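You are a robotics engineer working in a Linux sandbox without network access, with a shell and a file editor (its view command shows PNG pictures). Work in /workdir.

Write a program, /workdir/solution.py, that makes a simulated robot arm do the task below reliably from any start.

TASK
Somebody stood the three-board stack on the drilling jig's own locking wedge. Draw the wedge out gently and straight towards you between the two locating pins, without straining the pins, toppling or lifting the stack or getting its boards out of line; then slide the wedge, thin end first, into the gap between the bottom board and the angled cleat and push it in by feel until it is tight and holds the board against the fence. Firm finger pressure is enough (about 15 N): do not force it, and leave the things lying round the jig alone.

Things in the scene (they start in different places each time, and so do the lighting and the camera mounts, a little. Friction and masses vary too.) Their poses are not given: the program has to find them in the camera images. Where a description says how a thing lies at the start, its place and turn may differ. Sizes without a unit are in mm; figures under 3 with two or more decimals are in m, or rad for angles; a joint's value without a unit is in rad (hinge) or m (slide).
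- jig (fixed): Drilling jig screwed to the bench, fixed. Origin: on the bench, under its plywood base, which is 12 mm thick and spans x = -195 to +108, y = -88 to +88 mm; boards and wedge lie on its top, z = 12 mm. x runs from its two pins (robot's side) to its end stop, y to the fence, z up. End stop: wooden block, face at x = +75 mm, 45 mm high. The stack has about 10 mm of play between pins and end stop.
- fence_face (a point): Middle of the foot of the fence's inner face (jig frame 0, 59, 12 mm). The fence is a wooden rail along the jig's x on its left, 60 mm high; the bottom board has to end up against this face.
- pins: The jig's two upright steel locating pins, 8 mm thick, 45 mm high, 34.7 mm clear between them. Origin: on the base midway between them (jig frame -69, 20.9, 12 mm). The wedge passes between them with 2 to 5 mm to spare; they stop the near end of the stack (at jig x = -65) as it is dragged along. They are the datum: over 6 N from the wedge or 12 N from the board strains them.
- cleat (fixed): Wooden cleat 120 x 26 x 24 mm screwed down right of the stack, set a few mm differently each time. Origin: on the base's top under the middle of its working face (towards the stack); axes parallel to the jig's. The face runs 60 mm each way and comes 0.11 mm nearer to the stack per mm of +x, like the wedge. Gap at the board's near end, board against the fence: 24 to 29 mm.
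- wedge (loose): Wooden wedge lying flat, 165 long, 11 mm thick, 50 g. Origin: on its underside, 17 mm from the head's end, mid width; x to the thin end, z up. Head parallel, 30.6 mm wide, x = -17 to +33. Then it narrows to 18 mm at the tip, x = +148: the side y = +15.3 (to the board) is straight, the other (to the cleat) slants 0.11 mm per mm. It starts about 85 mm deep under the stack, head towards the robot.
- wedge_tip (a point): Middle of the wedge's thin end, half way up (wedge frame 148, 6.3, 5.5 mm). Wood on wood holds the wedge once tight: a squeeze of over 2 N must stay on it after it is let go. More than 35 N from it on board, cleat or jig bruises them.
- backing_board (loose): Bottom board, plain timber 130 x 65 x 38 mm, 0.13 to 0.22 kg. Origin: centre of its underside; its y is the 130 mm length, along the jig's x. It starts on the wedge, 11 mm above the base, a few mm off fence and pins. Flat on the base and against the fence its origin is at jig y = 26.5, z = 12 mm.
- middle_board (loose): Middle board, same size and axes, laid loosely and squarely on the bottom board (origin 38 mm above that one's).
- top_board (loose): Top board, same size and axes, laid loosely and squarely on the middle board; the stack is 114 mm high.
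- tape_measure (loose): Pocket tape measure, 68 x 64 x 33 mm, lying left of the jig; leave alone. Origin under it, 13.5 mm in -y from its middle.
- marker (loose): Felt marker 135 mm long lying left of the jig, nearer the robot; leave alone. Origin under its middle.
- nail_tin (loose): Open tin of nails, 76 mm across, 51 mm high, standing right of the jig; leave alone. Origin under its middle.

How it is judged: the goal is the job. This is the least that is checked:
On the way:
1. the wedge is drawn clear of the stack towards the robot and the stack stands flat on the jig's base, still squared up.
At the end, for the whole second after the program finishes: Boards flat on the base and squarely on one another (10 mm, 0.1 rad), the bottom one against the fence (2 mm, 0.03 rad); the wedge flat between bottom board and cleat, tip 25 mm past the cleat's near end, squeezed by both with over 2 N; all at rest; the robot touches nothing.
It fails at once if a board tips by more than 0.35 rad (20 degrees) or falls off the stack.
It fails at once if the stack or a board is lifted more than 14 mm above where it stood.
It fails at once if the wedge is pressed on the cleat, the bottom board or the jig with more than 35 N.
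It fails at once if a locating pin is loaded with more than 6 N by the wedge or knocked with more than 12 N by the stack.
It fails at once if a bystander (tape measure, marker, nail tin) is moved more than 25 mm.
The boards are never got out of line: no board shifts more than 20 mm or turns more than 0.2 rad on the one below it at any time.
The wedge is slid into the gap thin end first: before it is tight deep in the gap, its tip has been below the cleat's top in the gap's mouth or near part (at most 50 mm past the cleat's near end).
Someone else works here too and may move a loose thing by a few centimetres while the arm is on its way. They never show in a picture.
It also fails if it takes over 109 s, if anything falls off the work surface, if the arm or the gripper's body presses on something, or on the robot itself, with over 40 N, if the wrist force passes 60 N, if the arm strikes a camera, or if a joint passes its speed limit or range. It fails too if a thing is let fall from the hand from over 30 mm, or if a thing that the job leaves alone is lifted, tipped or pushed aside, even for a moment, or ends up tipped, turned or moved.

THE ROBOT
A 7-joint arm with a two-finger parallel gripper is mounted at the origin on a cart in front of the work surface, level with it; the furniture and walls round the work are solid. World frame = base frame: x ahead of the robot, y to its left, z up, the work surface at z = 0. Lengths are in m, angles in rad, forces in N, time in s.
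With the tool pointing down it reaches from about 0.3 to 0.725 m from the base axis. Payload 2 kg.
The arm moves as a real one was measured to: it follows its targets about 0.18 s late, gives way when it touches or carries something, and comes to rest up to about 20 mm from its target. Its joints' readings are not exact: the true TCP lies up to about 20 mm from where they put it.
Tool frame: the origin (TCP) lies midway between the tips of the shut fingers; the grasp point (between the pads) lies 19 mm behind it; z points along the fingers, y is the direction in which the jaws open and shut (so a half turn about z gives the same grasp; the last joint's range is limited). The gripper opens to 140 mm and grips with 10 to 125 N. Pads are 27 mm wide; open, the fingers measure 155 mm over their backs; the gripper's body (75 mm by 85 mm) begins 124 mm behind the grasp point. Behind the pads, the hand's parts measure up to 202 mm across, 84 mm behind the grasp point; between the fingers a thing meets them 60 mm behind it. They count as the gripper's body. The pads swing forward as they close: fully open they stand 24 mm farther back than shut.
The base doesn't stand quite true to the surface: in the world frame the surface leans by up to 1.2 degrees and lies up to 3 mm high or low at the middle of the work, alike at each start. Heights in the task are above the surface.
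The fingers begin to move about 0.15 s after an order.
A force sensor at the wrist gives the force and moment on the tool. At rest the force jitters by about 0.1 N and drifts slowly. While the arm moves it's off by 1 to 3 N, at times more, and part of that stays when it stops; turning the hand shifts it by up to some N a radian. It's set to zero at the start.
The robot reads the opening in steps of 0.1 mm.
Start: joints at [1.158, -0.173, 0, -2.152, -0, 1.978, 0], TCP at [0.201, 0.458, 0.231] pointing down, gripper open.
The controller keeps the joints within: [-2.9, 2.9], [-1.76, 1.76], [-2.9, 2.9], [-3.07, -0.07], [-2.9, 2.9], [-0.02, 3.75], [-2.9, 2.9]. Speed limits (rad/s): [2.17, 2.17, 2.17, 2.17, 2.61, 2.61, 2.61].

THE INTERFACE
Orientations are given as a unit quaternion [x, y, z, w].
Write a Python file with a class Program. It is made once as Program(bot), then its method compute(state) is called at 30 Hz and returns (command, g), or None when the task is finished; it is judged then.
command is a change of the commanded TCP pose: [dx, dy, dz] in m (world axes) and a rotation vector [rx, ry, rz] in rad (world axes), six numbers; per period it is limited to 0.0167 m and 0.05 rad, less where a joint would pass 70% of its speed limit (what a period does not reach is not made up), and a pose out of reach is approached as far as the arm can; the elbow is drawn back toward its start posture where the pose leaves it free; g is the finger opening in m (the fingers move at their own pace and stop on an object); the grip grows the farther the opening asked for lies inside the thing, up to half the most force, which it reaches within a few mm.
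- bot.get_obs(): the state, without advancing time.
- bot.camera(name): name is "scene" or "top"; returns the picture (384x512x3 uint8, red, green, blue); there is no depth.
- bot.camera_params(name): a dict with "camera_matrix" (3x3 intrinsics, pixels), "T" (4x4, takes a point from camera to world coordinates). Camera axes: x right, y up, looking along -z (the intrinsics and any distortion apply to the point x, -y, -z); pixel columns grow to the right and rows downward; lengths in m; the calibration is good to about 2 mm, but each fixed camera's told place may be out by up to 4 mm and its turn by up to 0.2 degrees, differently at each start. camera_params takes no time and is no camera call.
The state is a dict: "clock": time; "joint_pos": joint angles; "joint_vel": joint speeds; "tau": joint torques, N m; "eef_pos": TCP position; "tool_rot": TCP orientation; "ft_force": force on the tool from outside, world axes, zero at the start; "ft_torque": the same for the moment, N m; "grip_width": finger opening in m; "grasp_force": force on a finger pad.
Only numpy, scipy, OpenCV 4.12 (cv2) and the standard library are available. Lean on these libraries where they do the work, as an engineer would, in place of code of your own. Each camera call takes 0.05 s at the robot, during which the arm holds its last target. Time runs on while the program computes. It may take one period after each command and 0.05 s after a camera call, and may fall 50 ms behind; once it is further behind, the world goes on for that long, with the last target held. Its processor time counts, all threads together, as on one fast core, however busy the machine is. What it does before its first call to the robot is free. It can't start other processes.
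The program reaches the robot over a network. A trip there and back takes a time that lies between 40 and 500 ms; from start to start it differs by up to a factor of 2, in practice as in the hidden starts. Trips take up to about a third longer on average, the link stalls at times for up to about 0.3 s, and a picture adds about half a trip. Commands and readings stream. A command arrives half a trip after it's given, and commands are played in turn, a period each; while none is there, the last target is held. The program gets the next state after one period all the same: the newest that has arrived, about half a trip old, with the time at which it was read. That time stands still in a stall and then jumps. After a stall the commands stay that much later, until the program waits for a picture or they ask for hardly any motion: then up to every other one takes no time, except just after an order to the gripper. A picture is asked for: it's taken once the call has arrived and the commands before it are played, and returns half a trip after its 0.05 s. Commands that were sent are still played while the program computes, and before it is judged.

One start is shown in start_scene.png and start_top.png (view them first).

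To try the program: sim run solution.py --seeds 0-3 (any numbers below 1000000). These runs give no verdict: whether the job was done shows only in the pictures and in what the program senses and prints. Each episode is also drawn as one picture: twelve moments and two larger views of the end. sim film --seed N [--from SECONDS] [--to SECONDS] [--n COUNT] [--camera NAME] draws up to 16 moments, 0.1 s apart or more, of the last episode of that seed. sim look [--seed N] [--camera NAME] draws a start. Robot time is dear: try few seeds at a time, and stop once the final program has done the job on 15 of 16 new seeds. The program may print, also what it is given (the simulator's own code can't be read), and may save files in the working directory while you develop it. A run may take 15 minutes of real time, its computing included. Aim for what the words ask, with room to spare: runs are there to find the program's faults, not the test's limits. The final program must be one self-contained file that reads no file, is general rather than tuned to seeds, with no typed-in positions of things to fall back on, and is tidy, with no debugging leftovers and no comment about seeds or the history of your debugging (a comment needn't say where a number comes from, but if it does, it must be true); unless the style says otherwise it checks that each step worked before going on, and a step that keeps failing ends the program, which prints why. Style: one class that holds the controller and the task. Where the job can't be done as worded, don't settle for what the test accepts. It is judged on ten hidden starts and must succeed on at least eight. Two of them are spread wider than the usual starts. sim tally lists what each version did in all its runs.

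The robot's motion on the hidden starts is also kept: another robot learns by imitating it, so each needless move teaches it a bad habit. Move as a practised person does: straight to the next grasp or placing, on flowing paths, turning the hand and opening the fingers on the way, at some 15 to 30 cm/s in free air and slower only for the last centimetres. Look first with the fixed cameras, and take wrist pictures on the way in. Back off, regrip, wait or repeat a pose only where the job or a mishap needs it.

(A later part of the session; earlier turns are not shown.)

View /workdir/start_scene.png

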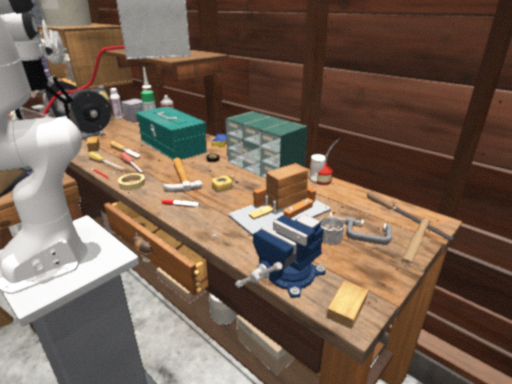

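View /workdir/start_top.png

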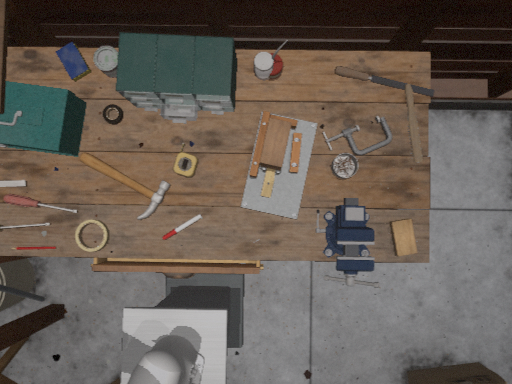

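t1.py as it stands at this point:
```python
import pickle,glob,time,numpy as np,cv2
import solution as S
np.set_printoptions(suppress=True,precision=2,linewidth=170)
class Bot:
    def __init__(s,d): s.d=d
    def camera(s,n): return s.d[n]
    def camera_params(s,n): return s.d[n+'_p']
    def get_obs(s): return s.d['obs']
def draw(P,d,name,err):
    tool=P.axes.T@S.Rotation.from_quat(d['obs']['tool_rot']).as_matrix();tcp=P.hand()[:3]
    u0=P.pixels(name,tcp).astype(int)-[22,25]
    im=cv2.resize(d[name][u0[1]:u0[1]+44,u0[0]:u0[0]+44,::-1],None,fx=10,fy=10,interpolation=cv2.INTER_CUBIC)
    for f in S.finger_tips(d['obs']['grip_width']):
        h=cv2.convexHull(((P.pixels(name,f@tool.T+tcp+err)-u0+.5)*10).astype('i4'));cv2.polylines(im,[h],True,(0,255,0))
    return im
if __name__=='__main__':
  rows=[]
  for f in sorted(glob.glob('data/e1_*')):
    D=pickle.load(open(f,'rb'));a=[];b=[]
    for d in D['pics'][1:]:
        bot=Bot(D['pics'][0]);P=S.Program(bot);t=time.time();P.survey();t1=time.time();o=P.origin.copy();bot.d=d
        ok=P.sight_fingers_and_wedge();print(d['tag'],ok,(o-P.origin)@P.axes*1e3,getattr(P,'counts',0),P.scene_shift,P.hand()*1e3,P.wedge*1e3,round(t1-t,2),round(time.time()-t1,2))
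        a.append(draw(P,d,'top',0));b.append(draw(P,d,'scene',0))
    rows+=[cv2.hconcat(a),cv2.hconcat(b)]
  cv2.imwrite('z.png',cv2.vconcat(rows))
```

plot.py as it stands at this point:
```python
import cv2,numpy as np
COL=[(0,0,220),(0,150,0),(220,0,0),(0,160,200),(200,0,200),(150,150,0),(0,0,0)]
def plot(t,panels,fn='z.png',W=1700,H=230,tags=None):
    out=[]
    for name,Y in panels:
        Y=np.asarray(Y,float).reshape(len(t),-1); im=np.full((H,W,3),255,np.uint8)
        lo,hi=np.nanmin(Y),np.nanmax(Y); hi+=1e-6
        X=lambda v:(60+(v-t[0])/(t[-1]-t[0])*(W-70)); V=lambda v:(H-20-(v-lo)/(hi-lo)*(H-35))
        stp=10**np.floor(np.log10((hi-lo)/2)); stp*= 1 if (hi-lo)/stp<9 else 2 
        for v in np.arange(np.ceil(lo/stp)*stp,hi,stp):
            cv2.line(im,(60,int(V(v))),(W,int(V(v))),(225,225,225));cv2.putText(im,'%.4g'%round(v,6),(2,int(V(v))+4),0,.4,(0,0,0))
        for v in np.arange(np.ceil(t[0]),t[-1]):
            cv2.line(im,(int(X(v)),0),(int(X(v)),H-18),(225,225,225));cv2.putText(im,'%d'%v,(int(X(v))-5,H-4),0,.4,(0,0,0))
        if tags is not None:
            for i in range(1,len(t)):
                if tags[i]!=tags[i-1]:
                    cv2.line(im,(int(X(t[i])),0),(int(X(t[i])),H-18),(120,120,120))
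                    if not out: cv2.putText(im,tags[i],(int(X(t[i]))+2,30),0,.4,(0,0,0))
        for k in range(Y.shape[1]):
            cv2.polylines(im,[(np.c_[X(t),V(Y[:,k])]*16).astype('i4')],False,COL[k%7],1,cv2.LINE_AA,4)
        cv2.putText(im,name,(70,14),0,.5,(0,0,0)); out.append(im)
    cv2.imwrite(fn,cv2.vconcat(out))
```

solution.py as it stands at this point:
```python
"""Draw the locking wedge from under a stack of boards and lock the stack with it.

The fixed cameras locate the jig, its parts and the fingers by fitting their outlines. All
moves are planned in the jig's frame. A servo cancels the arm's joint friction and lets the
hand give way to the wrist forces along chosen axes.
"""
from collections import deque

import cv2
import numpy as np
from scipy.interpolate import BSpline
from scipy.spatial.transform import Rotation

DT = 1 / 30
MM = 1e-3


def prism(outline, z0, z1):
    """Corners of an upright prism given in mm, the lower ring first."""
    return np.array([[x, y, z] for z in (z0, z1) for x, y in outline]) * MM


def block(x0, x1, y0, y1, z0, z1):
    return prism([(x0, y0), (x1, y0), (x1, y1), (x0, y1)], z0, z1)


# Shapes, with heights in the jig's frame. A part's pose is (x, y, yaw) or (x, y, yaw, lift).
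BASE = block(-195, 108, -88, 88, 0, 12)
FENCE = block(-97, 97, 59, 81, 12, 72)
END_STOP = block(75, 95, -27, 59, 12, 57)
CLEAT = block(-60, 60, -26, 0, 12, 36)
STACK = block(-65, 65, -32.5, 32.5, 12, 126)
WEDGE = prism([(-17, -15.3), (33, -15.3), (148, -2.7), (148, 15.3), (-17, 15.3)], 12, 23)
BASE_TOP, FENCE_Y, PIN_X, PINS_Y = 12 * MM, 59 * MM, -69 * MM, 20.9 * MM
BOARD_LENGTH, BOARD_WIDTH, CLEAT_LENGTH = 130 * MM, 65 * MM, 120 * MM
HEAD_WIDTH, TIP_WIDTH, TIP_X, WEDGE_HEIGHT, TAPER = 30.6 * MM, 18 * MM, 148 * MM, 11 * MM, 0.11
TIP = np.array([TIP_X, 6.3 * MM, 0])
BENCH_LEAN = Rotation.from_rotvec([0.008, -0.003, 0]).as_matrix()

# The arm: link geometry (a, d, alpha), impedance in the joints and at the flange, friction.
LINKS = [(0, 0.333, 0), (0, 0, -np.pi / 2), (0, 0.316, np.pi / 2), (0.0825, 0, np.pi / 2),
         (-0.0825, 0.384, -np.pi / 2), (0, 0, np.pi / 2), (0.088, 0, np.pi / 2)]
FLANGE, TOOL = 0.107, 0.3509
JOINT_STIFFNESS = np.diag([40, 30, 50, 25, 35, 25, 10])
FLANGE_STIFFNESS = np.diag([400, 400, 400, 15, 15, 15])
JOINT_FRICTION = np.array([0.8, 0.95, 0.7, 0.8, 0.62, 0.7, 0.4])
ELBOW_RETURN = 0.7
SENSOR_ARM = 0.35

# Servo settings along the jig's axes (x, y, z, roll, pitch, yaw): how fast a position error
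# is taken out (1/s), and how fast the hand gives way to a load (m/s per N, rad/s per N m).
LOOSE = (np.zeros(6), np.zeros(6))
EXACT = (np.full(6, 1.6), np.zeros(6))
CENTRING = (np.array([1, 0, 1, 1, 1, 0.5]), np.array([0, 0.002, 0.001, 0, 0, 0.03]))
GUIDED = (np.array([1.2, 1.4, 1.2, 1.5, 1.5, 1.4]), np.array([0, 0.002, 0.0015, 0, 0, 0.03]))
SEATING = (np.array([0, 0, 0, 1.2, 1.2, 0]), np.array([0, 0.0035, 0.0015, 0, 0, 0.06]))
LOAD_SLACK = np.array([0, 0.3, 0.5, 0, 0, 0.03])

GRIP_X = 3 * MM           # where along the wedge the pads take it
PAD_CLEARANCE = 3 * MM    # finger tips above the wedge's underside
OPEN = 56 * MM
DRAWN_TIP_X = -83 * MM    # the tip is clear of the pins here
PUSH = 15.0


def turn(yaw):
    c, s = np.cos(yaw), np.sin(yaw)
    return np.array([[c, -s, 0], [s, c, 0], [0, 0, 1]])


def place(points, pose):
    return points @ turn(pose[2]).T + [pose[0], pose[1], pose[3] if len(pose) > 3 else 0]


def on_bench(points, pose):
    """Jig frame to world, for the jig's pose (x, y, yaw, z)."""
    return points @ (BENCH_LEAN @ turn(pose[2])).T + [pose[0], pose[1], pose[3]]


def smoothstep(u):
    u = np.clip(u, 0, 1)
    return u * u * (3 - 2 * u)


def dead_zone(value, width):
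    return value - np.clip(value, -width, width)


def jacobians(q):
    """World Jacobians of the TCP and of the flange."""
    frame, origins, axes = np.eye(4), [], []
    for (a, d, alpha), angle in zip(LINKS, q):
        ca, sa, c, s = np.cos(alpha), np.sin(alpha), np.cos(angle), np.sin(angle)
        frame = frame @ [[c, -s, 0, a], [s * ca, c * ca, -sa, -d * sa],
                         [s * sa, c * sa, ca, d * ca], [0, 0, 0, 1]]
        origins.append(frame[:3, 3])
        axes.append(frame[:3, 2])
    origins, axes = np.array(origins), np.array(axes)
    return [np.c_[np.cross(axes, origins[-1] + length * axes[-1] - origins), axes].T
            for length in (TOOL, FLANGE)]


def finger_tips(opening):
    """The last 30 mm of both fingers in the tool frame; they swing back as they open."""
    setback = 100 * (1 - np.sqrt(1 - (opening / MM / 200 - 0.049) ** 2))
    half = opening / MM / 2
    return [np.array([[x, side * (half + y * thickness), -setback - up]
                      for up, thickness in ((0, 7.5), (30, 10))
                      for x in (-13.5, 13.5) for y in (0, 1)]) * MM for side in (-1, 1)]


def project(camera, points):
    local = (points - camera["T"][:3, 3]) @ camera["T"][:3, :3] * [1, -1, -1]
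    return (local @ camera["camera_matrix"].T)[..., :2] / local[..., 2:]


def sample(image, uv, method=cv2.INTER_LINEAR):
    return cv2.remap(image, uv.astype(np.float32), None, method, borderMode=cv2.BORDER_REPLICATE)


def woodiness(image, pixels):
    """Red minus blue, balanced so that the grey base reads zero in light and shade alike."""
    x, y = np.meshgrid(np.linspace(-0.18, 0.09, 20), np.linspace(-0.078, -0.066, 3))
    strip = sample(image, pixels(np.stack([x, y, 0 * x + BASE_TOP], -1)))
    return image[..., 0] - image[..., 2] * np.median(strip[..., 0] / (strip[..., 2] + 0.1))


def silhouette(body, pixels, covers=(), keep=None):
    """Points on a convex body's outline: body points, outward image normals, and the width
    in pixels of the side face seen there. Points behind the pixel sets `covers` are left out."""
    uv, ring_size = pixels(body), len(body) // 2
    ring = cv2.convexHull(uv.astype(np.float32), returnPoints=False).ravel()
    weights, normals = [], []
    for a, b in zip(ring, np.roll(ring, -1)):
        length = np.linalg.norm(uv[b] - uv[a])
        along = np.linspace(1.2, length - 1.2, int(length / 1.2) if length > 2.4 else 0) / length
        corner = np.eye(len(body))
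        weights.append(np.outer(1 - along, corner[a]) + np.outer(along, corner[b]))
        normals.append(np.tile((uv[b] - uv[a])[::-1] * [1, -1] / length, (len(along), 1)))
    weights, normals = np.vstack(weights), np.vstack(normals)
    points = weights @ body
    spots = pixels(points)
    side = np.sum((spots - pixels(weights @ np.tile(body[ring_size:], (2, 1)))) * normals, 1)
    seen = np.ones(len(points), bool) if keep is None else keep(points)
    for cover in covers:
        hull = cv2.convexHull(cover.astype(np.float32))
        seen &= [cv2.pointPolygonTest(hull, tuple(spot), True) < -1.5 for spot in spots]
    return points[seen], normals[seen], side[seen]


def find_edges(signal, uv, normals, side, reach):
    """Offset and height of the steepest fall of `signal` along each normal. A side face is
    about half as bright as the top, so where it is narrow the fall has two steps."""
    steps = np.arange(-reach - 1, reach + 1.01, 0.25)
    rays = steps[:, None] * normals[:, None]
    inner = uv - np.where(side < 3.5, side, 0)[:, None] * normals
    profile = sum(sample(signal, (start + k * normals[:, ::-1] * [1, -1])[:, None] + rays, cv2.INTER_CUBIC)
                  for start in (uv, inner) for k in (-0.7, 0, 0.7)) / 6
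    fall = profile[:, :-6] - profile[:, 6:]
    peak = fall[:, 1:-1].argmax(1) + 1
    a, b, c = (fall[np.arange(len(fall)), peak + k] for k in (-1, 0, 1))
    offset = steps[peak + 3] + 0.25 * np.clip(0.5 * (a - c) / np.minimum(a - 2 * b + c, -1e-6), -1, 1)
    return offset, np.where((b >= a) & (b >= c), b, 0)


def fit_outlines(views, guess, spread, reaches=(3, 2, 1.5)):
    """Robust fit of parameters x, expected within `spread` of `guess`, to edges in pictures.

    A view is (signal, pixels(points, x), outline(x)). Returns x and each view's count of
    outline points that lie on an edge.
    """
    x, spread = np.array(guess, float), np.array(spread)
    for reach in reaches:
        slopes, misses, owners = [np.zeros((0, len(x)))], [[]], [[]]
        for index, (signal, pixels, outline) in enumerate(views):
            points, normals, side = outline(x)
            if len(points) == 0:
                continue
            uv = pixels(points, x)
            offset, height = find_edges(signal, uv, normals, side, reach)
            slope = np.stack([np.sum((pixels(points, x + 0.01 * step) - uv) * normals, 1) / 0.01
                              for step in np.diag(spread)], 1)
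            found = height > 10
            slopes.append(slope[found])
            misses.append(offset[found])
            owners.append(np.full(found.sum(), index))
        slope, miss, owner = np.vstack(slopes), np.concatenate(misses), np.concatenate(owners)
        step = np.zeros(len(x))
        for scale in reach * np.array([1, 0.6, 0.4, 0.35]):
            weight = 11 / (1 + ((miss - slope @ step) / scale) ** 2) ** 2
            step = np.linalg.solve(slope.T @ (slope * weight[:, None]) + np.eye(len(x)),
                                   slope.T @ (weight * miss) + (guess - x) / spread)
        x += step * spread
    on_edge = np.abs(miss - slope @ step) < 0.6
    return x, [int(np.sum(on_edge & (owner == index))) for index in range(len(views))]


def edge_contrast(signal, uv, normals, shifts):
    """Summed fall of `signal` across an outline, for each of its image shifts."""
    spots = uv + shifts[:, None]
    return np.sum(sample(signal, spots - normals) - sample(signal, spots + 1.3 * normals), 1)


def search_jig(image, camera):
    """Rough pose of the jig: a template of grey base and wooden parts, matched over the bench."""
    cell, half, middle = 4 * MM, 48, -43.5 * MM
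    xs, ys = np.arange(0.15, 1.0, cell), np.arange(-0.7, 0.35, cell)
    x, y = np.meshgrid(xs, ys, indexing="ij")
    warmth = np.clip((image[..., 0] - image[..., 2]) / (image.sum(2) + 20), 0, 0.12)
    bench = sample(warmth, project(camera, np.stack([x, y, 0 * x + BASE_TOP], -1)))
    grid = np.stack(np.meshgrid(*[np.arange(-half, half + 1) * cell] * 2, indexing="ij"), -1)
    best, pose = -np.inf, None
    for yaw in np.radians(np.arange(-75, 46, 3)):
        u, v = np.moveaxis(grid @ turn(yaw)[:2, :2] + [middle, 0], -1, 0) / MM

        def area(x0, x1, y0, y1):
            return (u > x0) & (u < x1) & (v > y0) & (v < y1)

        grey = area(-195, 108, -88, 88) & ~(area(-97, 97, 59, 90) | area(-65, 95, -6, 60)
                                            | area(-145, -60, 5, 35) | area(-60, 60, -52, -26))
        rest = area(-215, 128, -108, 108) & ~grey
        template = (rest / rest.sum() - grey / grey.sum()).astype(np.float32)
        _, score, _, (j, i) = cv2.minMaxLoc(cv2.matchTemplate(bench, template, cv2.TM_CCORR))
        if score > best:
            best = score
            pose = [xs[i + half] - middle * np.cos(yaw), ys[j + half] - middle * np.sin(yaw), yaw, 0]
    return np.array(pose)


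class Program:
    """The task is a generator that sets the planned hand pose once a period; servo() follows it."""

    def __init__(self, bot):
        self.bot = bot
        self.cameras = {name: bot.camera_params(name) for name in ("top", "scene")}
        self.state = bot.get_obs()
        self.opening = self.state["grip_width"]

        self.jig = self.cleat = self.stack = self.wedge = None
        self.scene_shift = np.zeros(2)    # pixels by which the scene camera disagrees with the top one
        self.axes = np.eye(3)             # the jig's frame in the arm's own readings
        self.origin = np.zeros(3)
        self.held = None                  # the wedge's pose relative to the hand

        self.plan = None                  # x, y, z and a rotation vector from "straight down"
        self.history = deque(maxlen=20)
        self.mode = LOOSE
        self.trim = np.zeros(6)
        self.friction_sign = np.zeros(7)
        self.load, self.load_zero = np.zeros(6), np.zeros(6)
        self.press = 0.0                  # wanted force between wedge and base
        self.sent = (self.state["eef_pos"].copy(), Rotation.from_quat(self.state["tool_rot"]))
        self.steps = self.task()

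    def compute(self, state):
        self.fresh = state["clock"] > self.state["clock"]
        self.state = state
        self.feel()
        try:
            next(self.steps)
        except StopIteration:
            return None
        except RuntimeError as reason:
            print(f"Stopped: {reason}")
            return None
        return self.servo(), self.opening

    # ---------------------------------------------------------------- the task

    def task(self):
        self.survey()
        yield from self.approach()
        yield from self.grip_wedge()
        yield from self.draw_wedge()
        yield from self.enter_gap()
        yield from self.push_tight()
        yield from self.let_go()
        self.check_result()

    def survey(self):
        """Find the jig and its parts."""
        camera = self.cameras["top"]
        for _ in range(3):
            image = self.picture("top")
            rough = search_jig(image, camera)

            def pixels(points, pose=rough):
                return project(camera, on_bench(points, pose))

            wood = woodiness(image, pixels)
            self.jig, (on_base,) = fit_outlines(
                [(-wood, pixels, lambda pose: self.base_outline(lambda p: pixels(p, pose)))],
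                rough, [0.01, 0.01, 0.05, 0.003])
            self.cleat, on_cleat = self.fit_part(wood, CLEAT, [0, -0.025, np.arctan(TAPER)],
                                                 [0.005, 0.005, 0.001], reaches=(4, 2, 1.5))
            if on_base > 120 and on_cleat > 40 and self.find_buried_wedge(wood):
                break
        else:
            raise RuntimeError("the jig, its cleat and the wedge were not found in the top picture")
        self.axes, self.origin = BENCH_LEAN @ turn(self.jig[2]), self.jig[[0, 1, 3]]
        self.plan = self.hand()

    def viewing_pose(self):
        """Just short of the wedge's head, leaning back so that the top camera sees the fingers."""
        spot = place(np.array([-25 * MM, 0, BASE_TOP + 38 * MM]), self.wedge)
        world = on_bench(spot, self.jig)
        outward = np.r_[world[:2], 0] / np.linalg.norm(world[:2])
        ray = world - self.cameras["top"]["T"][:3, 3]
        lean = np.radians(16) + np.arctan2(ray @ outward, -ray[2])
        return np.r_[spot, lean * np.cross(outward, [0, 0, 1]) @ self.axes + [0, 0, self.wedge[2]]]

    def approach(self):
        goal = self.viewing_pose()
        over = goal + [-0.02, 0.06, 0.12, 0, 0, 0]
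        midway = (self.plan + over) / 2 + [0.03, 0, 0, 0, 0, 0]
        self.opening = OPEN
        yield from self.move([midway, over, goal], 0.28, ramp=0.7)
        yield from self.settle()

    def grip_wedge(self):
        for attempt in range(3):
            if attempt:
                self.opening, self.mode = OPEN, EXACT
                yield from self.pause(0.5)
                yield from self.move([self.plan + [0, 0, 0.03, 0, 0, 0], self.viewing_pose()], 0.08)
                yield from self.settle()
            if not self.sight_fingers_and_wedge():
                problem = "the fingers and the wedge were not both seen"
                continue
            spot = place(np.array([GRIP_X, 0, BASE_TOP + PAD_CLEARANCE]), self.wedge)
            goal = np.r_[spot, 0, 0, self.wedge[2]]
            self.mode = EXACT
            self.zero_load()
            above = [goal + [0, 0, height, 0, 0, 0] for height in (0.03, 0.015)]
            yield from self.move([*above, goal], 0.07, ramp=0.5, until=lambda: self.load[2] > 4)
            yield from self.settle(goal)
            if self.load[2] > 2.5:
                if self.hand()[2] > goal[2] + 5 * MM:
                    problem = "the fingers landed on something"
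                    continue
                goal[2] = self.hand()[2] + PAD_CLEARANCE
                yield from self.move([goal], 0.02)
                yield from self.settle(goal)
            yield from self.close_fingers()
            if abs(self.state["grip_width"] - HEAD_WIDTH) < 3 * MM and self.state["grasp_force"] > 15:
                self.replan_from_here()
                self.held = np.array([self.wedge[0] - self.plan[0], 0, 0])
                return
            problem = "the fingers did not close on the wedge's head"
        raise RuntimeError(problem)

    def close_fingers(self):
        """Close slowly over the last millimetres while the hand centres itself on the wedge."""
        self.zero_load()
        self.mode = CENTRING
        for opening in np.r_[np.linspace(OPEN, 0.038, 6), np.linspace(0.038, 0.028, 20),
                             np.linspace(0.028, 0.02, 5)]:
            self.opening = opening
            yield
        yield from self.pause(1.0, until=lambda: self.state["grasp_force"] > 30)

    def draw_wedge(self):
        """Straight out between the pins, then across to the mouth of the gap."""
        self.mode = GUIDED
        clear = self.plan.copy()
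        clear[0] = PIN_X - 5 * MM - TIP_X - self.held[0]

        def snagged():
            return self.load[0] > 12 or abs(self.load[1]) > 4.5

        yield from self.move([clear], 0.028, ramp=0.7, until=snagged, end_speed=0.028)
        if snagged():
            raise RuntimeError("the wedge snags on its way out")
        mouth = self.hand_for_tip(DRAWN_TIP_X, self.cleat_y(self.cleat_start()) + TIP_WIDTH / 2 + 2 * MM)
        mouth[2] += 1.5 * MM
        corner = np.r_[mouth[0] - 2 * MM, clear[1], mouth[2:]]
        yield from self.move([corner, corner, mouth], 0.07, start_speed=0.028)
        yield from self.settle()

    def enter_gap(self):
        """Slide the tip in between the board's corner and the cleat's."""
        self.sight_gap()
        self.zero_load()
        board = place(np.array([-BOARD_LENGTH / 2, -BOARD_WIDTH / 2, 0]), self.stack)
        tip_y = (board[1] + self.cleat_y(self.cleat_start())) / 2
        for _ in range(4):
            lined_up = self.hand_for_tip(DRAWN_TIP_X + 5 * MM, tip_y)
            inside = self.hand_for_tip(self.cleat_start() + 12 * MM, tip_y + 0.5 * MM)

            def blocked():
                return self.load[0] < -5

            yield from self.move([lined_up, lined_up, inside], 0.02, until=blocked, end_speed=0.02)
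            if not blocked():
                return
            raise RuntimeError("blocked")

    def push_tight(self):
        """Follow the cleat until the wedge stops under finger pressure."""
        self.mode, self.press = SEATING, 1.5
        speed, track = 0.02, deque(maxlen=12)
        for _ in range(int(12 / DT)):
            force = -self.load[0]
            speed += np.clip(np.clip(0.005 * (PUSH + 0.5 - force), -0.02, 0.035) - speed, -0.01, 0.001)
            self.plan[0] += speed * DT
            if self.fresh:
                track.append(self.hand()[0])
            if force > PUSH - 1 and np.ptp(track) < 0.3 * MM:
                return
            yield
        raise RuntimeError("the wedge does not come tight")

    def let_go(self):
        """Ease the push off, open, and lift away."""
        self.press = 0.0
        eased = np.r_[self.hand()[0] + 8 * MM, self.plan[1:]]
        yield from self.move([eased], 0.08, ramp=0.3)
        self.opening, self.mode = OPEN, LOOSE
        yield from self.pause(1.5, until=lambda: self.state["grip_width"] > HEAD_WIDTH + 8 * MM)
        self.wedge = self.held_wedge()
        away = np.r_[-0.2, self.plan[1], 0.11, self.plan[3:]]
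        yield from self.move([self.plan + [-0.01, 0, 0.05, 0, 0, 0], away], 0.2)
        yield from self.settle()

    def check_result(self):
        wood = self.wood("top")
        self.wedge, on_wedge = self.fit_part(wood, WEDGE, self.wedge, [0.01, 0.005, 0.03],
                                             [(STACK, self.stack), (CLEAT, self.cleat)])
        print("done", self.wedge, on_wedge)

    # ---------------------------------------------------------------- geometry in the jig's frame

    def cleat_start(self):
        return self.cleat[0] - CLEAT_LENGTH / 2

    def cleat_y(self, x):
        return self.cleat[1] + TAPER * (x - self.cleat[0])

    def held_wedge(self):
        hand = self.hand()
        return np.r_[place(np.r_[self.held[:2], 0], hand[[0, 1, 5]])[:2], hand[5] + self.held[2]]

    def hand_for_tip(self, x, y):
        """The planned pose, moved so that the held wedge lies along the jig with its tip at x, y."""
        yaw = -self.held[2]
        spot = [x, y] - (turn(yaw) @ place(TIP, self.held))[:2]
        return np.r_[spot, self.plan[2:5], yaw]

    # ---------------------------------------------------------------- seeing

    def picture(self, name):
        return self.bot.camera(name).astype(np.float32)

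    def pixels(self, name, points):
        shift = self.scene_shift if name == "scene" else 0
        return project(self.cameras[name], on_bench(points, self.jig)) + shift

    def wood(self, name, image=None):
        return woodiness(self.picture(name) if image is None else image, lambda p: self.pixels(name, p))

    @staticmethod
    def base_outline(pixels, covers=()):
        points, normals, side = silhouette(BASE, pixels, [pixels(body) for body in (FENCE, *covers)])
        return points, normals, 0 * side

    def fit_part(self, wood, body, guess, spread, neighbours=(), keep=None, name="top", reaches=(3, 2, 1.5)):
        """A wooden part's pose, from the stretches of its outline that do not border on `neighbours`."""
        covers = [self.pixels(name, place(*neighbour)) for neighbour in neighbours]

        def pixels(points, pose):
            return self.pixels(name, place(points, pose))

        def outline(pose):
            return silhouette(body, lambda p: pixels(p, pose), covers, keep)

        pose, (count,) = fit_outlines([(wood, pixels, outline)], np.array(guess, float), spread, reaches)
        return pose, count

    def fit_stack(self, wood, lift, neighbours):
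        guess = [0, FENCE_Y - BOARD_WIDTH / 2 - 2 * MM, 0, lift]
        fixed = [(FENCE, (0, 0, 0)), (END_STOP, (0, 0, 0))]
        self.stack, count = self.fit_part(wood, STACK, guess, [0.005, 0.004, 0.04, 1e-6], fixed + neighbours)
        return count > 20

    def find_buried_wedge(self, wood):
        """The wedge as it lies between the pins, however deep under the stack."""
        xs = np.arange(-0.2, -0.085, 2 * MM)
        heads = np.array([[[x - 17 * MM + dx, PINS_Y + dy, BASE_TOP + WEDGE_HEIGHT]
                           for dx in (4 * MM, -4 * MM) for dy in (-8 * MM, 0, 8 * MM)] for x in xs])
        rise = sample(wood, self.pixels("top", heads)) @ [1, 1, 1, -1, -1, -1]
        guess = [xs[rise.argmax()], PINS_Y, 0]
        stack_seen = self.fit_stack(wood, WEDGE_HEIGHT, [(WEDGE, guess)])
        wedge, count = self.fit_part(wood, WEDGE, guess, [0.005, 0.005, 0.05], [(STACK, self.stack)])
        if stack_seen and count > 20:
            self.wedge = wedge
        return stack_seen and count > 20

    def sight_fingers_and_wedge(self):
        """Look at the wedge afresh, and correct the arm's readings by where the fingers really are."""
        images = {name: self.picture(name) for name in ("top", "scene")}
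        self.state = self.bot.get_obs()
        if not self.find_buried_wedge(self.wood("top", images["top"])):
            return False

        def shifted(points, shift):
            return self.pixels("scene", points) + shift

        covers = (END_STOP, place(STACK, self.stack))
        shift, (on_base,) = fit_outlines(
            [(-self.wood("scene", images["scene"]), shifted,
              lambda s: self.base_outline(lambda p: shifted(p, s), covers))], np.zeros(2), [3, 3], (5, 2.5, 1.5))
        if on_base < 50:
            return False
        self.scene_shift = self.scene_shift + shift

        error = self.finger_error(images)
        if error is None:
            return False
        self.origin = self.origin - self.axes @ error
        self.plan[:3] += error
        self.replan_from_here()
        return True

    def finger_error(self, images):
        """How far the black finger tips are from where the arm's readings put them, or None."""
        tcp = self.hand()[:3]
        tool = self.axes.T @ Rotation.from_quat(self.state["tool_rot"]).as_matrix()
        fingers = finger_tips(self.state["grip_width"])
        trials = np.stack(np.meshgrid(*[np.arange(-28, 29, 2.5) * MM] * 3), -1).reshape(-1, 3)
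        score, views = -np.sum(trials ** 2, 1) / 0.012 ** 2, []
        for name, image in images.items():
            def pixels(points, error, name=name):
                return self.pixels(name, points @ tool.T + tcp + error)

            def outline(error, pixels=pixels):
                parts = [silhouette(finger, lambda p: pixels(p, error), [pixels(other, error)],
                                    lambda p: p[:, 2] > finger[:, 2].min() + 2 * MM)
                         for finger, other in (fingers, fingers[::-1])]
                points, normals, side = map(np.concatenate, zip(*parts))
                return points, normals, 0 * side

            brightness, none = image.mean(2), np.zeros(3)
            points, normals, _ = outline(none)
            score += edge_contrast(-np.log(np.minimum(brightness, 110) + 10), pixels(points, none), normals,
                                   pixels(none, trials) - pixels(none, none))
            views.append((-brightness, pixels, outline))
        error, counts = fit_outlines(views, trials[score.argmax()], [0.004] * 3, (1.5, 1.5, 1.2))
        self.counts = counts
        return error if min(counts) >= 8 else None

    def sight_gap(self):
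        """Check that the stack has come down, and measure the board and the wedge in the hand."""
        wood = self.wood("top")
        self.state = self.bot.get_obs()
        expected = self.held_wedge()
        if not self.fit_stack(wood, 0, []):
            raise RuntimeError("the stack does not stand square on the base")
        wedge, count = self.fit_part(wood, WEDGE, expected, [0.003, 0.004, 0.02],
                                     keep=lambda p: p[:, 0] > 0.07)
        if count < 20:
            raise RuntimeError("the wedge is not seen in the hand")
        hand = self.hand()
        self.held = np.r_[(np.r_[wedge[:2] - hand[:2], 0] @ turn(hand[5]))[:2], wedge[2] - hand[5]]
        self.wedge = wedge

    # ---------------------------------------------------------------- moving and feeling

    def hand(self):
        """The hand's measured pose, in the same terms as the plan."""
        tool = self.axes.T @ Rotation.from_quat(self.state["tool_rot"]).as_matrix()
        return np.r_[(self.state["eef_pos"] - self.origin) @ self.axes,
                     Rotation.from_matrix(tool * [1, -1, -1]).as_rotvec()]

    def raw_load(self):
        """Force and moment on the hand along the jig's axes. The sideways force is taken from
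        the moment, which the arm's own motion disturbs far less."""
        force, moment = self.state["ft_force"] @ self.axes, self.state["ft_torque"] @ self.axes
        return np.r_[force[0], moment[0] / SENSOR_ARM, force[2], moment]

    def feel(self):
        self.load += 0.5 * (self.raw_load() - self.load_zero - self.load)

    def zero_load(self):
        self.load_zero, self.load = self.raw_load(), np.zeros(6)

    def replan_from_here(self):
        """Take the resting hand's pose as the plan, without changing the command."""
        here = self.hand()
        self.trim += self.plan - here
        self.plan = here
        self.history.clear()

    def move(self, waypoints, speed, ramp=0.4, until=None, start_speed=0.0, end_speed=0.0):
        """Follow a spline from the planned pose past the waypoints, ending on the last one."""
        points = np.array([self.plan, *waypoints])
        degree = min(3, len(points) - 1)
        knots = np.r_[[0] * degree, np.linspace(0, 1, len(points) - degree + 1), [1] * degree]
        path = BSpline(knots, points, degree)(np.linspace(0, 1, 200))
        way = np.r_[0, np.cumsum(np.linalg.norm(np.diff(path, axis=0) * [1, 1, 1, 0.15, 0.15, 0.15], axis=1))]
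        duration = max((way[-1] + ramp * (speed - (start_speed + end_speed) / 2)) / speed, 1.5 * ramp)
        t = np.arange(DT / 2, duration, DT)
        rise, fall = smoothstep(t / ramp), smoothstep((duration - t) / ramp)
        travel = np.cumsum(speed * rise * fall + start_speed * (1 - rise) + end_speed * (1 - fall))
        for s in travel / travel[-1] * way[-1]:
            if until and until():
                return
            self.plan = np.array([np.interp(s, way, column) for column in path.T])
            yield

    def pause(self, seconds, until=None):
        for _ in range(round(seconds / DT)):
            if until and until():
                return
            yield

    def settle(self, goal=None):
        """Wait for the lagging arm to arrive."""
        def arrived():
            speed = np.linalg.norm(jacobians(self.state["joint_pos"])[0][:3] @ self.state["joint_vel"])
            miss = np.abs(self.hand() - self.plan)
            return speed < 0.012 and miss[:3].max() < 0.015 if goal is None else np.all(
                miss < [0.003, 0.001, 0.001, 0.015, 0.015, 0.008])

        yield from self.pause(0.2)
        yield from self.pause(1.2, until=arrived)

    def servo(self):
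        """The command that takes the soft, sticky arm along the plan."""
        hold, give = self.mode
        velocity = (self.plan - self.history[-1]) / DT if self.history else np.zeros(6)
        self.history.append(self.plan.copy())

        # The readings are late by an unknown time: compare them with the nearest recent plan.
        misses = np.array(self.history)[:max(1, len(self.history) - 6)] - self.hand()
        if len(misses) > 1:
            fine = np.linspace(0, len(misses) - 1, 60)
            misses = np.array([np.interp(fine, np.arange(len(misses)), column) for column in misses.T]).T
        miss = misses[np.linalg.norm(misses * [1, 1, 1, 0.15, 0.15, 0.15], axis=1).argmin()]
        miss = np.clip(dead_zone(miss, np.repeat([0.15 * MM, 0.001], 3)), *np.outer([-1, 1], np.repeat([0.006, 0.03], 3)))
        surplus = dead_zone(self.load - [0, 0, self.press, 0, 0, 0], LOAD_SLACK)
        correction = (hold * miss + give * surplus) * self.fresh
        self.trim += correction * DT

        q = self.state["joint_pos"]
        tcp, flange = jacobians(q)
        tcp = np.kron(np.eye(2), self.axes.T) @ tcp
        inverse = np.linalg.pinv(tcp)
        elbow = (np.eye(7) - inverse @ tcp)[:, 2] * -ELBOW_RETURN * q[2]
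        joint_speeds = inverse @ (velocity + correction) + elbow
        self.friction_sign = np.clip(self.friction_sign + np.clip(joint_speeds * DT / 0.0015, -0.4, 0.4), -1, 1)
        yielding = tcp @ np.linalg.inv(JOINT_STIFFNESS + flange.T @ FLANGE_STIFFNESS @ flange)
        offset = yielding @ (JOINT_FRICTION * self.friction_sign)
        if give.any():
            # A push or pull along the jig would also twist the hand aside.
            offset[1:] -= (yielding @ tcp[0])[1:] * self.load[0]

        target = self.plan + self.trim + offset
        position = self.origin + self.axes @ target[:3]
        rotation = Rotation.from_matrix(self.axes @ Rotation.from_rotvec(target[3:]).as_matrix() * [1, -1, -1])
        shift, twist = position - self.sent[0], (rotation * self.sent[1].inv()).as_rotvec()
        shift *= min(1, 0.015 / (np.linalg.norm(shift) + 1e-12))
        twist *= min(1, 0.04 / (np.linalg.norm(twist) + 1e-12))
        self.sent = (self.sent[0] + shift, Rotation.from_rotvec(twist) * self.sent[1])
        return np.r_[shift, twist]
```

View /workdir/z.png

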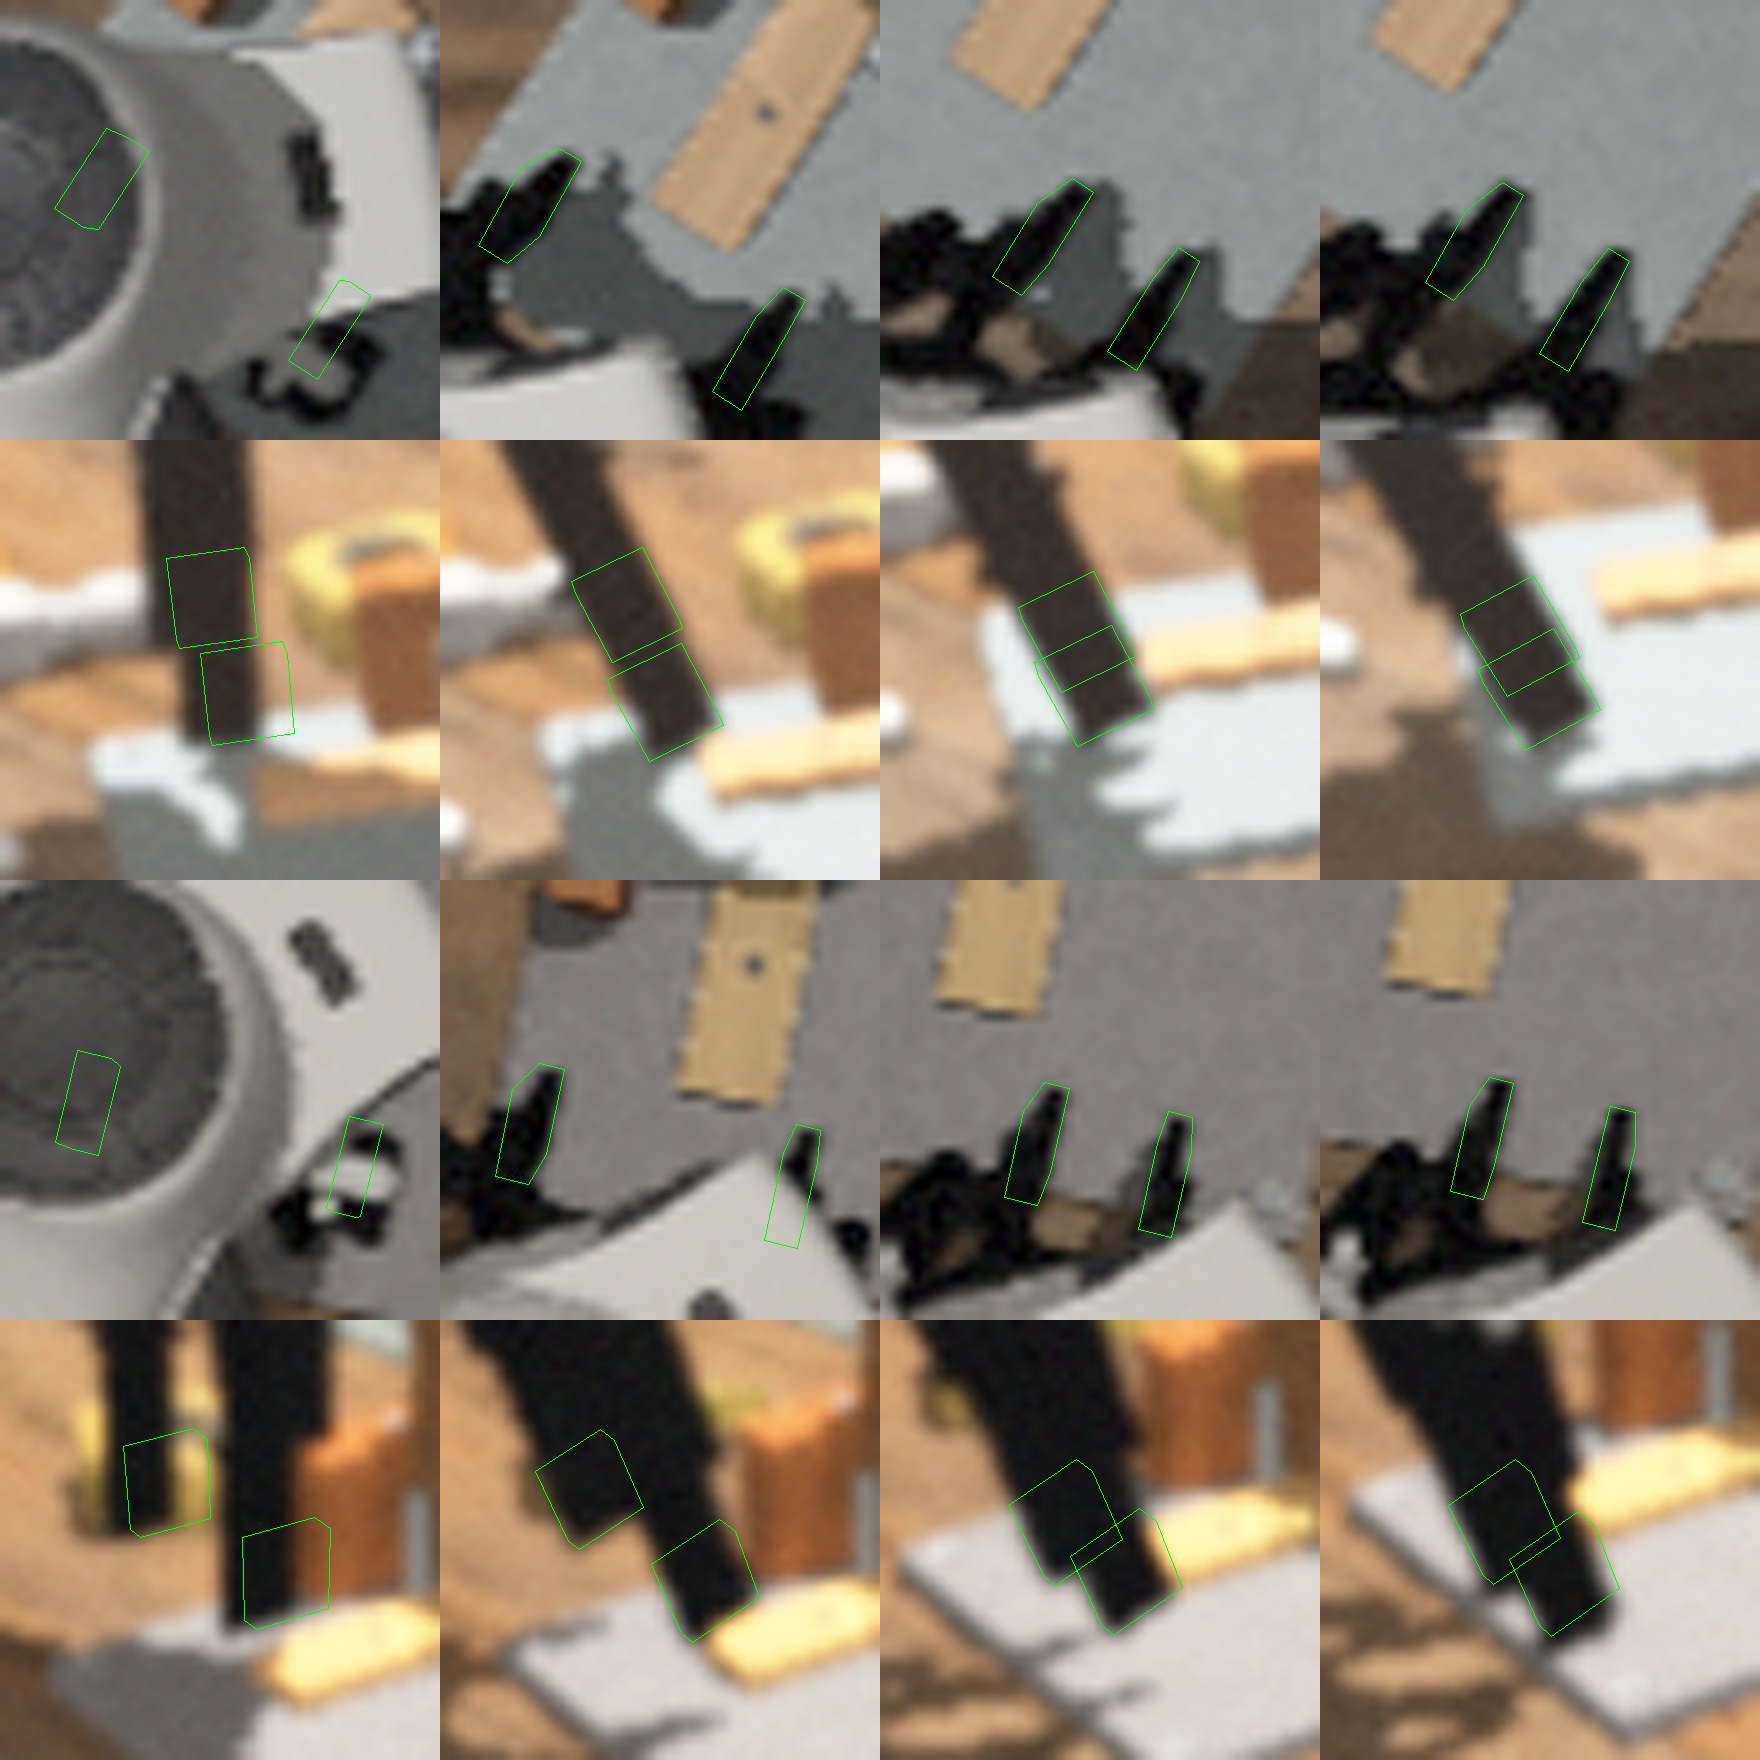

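```bash
cd /workdir; python - <<'E'
s=open('solution.py').read()
s=s.replace("""    half = opening / MM / 2
    return [np.array([[x, side * (half + y * thickness), -setback - up]
                      for up, thickness in ((0, 7.5), (30, 10))
                      for x in (-13.5, 13.5) for y in (0, 1)]) * MM for side in (-1, 1)]""","""    half = opening / MM / 2 + 0.5
    return [np.array([[x, side * (half + y * thickness), -setback - up]
                      for up, thickness in ((0.5, 5.5), (30, 9))
                      for x in (-12.5, 12.5) for y in (0, 1)]) * MM for side in (-1, 1)]""")
s=s.replace('''    """Summed fall of `signal` across an outline, for each of its image shifts."""
    spots = uv + shifts[:, None]
    return np.sum(sample(signal, spots - normals) - sample(signal, spots + 1.3 * normals), 1)
''','''    """Summed fall of `signal` across an outline, for each of its image shifts."""
    steps = np.arange(-15, 15.1, 0.5)
    spots = uv + np.stack(np.meshgrid(steps, steps), -1).reshape(-1, 1, 2)
    fall = np.sum(sample(signal, spots - normals) - sample(signal, spots + 1.3 * normals), 1)
    return sample(fall.reshape(len(steps), -1), (shifts[None] - steps[0]) / 0.5)[0]
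''')
s=s.replace("np.arange(-28, 29, 2.5)","np.arange(-28, 29, 2)")
s=s.replace("DT = 1 / 30\n","cv2.setNumThreads(1)\n\nDT = 1 / 30\n")
open('solution.py','w').write(s)
E
python t1.py
cat > devtail.py <<'E'

import pickle, os, time
_P=Program
class _Bot:
    def __init__(s,bot,o): s.b=bot;s.o=o;s.pics=[]
    def camera(s,n):
        im=s.b.camera(n);s.pics.append(dict(name=n,img=im,obs=s.b.get_obs(),tag=s.o.tag()));return im
    def camera_params(s,n): return s.b.camera_params(n)
    def get_obs(s): return s.b.get_obs()
class Program(_P):
    def __init__(s,bot):
        np.set_printoptions(suppress=True,precision=1,linewidth=170)
        s.log=[];s.last='';super().__init__(_Bot(bot,s))
    def tag(s):
        import sys
        f=sys._getframe();n=[]
        while f: n.append(f.f_code.co_name);f=f.f_back
        return n[n.index('task')-1] if 'task' in n else ''
    def compute(s,st):
        r=super().compute(st)
        g=s.steps;n=[]
        while g is not None and hasattr(g,'gi_code'): n.append(g.gi_code.co_name);g=g.gi_yieldfrom
        tag='/'.join(x[:6] for x in n[1:3])
        if s.plan is not None:
            s.log.append(dict(s.state,tag=tag,plan=s.plan.copy(),hand=s.hand(),load=s.load.copy(),trim=s.trim.copy(),fs=s.friction_sign.copy(),g=s.opening,cp=s.sent[0],cR=s.sent[1].as_quat(),axes=s.axes,origin=s.origin))
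        if r is None:
            pickle.dump(dict(log=s.log,pics=s.bot.pics,cams=s.cameras,jig=s.jig,cleat=s.cleat,stack=s.stack,wedge=s.wedge,held=s.held),open('/workdir/runs/r_%d_%d.pkl'%(s.cameras['top']['T'][0,3]*1e4,-s.cameras['top']['T'][1,3]*1e4),'wb'))
            print('id %d_%d'%(s.cameras['top']['T'][0,3]*1e4,-s.cameras['top']['T'][1,3]*1e4),'jig',s.jig*1e3,'cleat',s.cleat*1e3,'stack',s.stack*1e3,'wedge',s.wedge*1e3)
        return r
    def sight_fingers_and_wedge(s):
        o=s.origin.copy();r=super().sight_fingers_and_wedge();print('fingers',r,(o-s.origin)@s.axes*1e3,getattr(s,'counts',0),'wedge',s.wedge*1e3,'stack',s.stack*1e3);return r
    def sight_gap(s):
        h=s.held.copy();r=super().sight_gap();print('held',h*1e3,'->',s.held*1e3,'stack',s.stack*1e3,'clearance %.1f'%((place(np.array([-.065,-.0325,0]),s.stack)[1]-s.cleat_y(s.cleat_start())-.018)*1e3));return r
E
cat > go.sh <<'E'
mkdir -p runs; cat solution.py devtail.py $2 > dev.py; sim run dev.py --seeds $1 | grep -v drawn
E
cat > pl.py <<'E'
import pickle,sys,numpy as np
from plot import plot
d=pickle.load(open('runs/r_%s.pkl'%sys.argv[1],'rb'));L=d['log'];A=lambda k:np.array([l[k] for l in L])
t=A('clock');m=(t>float(sys.argv[2]))&(t<(float(sys.argv[3]) if len(sys.argv)>3 else 999));h=A('hand')[m]*1e3;p=A('plan')[m]*1e3;ld=A('load')[m]
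plot(t[m],[('x',np.c_[h[:,0],p[:,0]]),('y',np.c_[h[:,1],p[:,1]]),('z',np.clip(np.c_[h[:,2],p[:,2]],0,30)),('rot mrad',np.clip(np.c_[h[:,3:],p[:,5]],-50,50)),('F',ld[:,:3]),('Fy',np.clip(np.c_[ld[:,1],ld[:,5]*10],-5,5)),('M',np.clip(ld[:,3:],-1,1)),('trim',A('trim')[m]*[1e3,1e3,1e3,300,300,300]),('grip',np.c_[A('grip_width')*1e3,A('grasp_force'),A('g')*1e3][m])],sys.argv[4] if len(sys.argv)>4 else 'z.png',H=175,tags=A('tag')[m])
E
bash go.sh 0-1
```

```text
t0 False [0. 0. 0.] 0 [0. 0.] [-149.89   14.99   57.06  -28.7     6.06    9.55] [-126.74   21.09   -8.77] 0.12 0.02
t20 True [-5.5   1.26 -1.9 ] [18, 22] [-0.26  0.83] [-152.58   19.66   49.51  -15.64 -330.72   31.91] [-126.76   21.09   -8.4 ] 0.12 0.07
t20b True [-5.91  1.5  -0.9 ] [18, 16] [-0.35  0.82] [-162.96  -38.59   41.23  -13.6  -331.85   10.02] [-126.72   21.11   -9.2 ] 0.1 0.05
touch True [-5.36  1.32  0.22] [16, 15] [-0.21  0.78] [-168.66  -44.19   17.38  -26.72 -374.65   37.99] [-126.74   21.08   -8.41] 0.09 0.06
t0 False [0. 0. 0.] 0 [0. 0.] [-151.87   21.1    56.84   -9.72   16.51  -34.76] [-126.31   19.2     0.2 ] 0.3 0.02
t20 True [-11.29   9.35  -4.36] [14, 28] [1.91 0.37] [-158.69   29.71   47.87  -13.87 -327.11  -30.81] [-126.3    19.14    1.4 ] 0.19 0.34
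t20b True [-10.48  10.91  -5.25] [14, 20] [1.94 0.37] [-175.95  -26.42   43.51  -12.85 -342.2   -30.5 ] [-126.35   19.11    3.73] 0.18 0.14
touch True [-9.9  11.42 -6.8 ] [14, 21] [1.96 0.38] [-178.07  -24.44   12.91    3.76 -341.93  -33.  ] [-126.32   19.17    2.75] 0.16 0.08
seed 0: ran (25.4 s, 0.29 s of it while the program computed)
  peaks (forces smoothed over 0.04 s; joint_speed as a share of its limit): {'wrist_N': 23.79, 'joint_speed': 0.29}
  printed:
    fingers True [-5.9  3.1 -2.5] [12, 24] wedge [-126.8   21.1   -8. ] stack [ 5.5 23.4 -8.4 11. ]
    held [-3.9  0.   0. ] -> [-4.1  0.2 -6.6] stack [ 0.3 25.9  6.7 -0. ] clearance 4.8
    done [-0.1 -0.   0. ] 50
    id 4596_2537 jig [ 573.5 -208.8 -578.3    2.5] cleat [  1.3 -23.2 109.6] stack [ 0.3 25.9  6.7 -0. ] wedge [-145.2  -21.3    3.8]
seed 1: ran (24.23 s, 0.21 s of it while the program computed)
  peaks (forces smoothed over 0.04 s; joint_speed as a share of its limit): {'wrist_N': 22.34, 'joint_speed': 0.35}
  printed:
    fingers True [-11.2   9.9  -4.9] [15, 28] wedge [-126.3   19.2    1.3] stack [ 2.9 23.3  4.6 11. ]
    held [-4.8  0.   0. ] -> [-4.8  3.1 -5.7] stack [ 1.5 24.7 17.1 -0. ] clearance 4.9
    done [-0.1 -0.  -0. ] 36
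    id 4619_2652 jig [ 657.8 -229.4 -221.8    0.8] cleat [ -0.5 -25.2 109.6] stack [ 1.5 24.7 17.1 -0. ] wedge [-135.6  -21.    -8.6]
2 run
```

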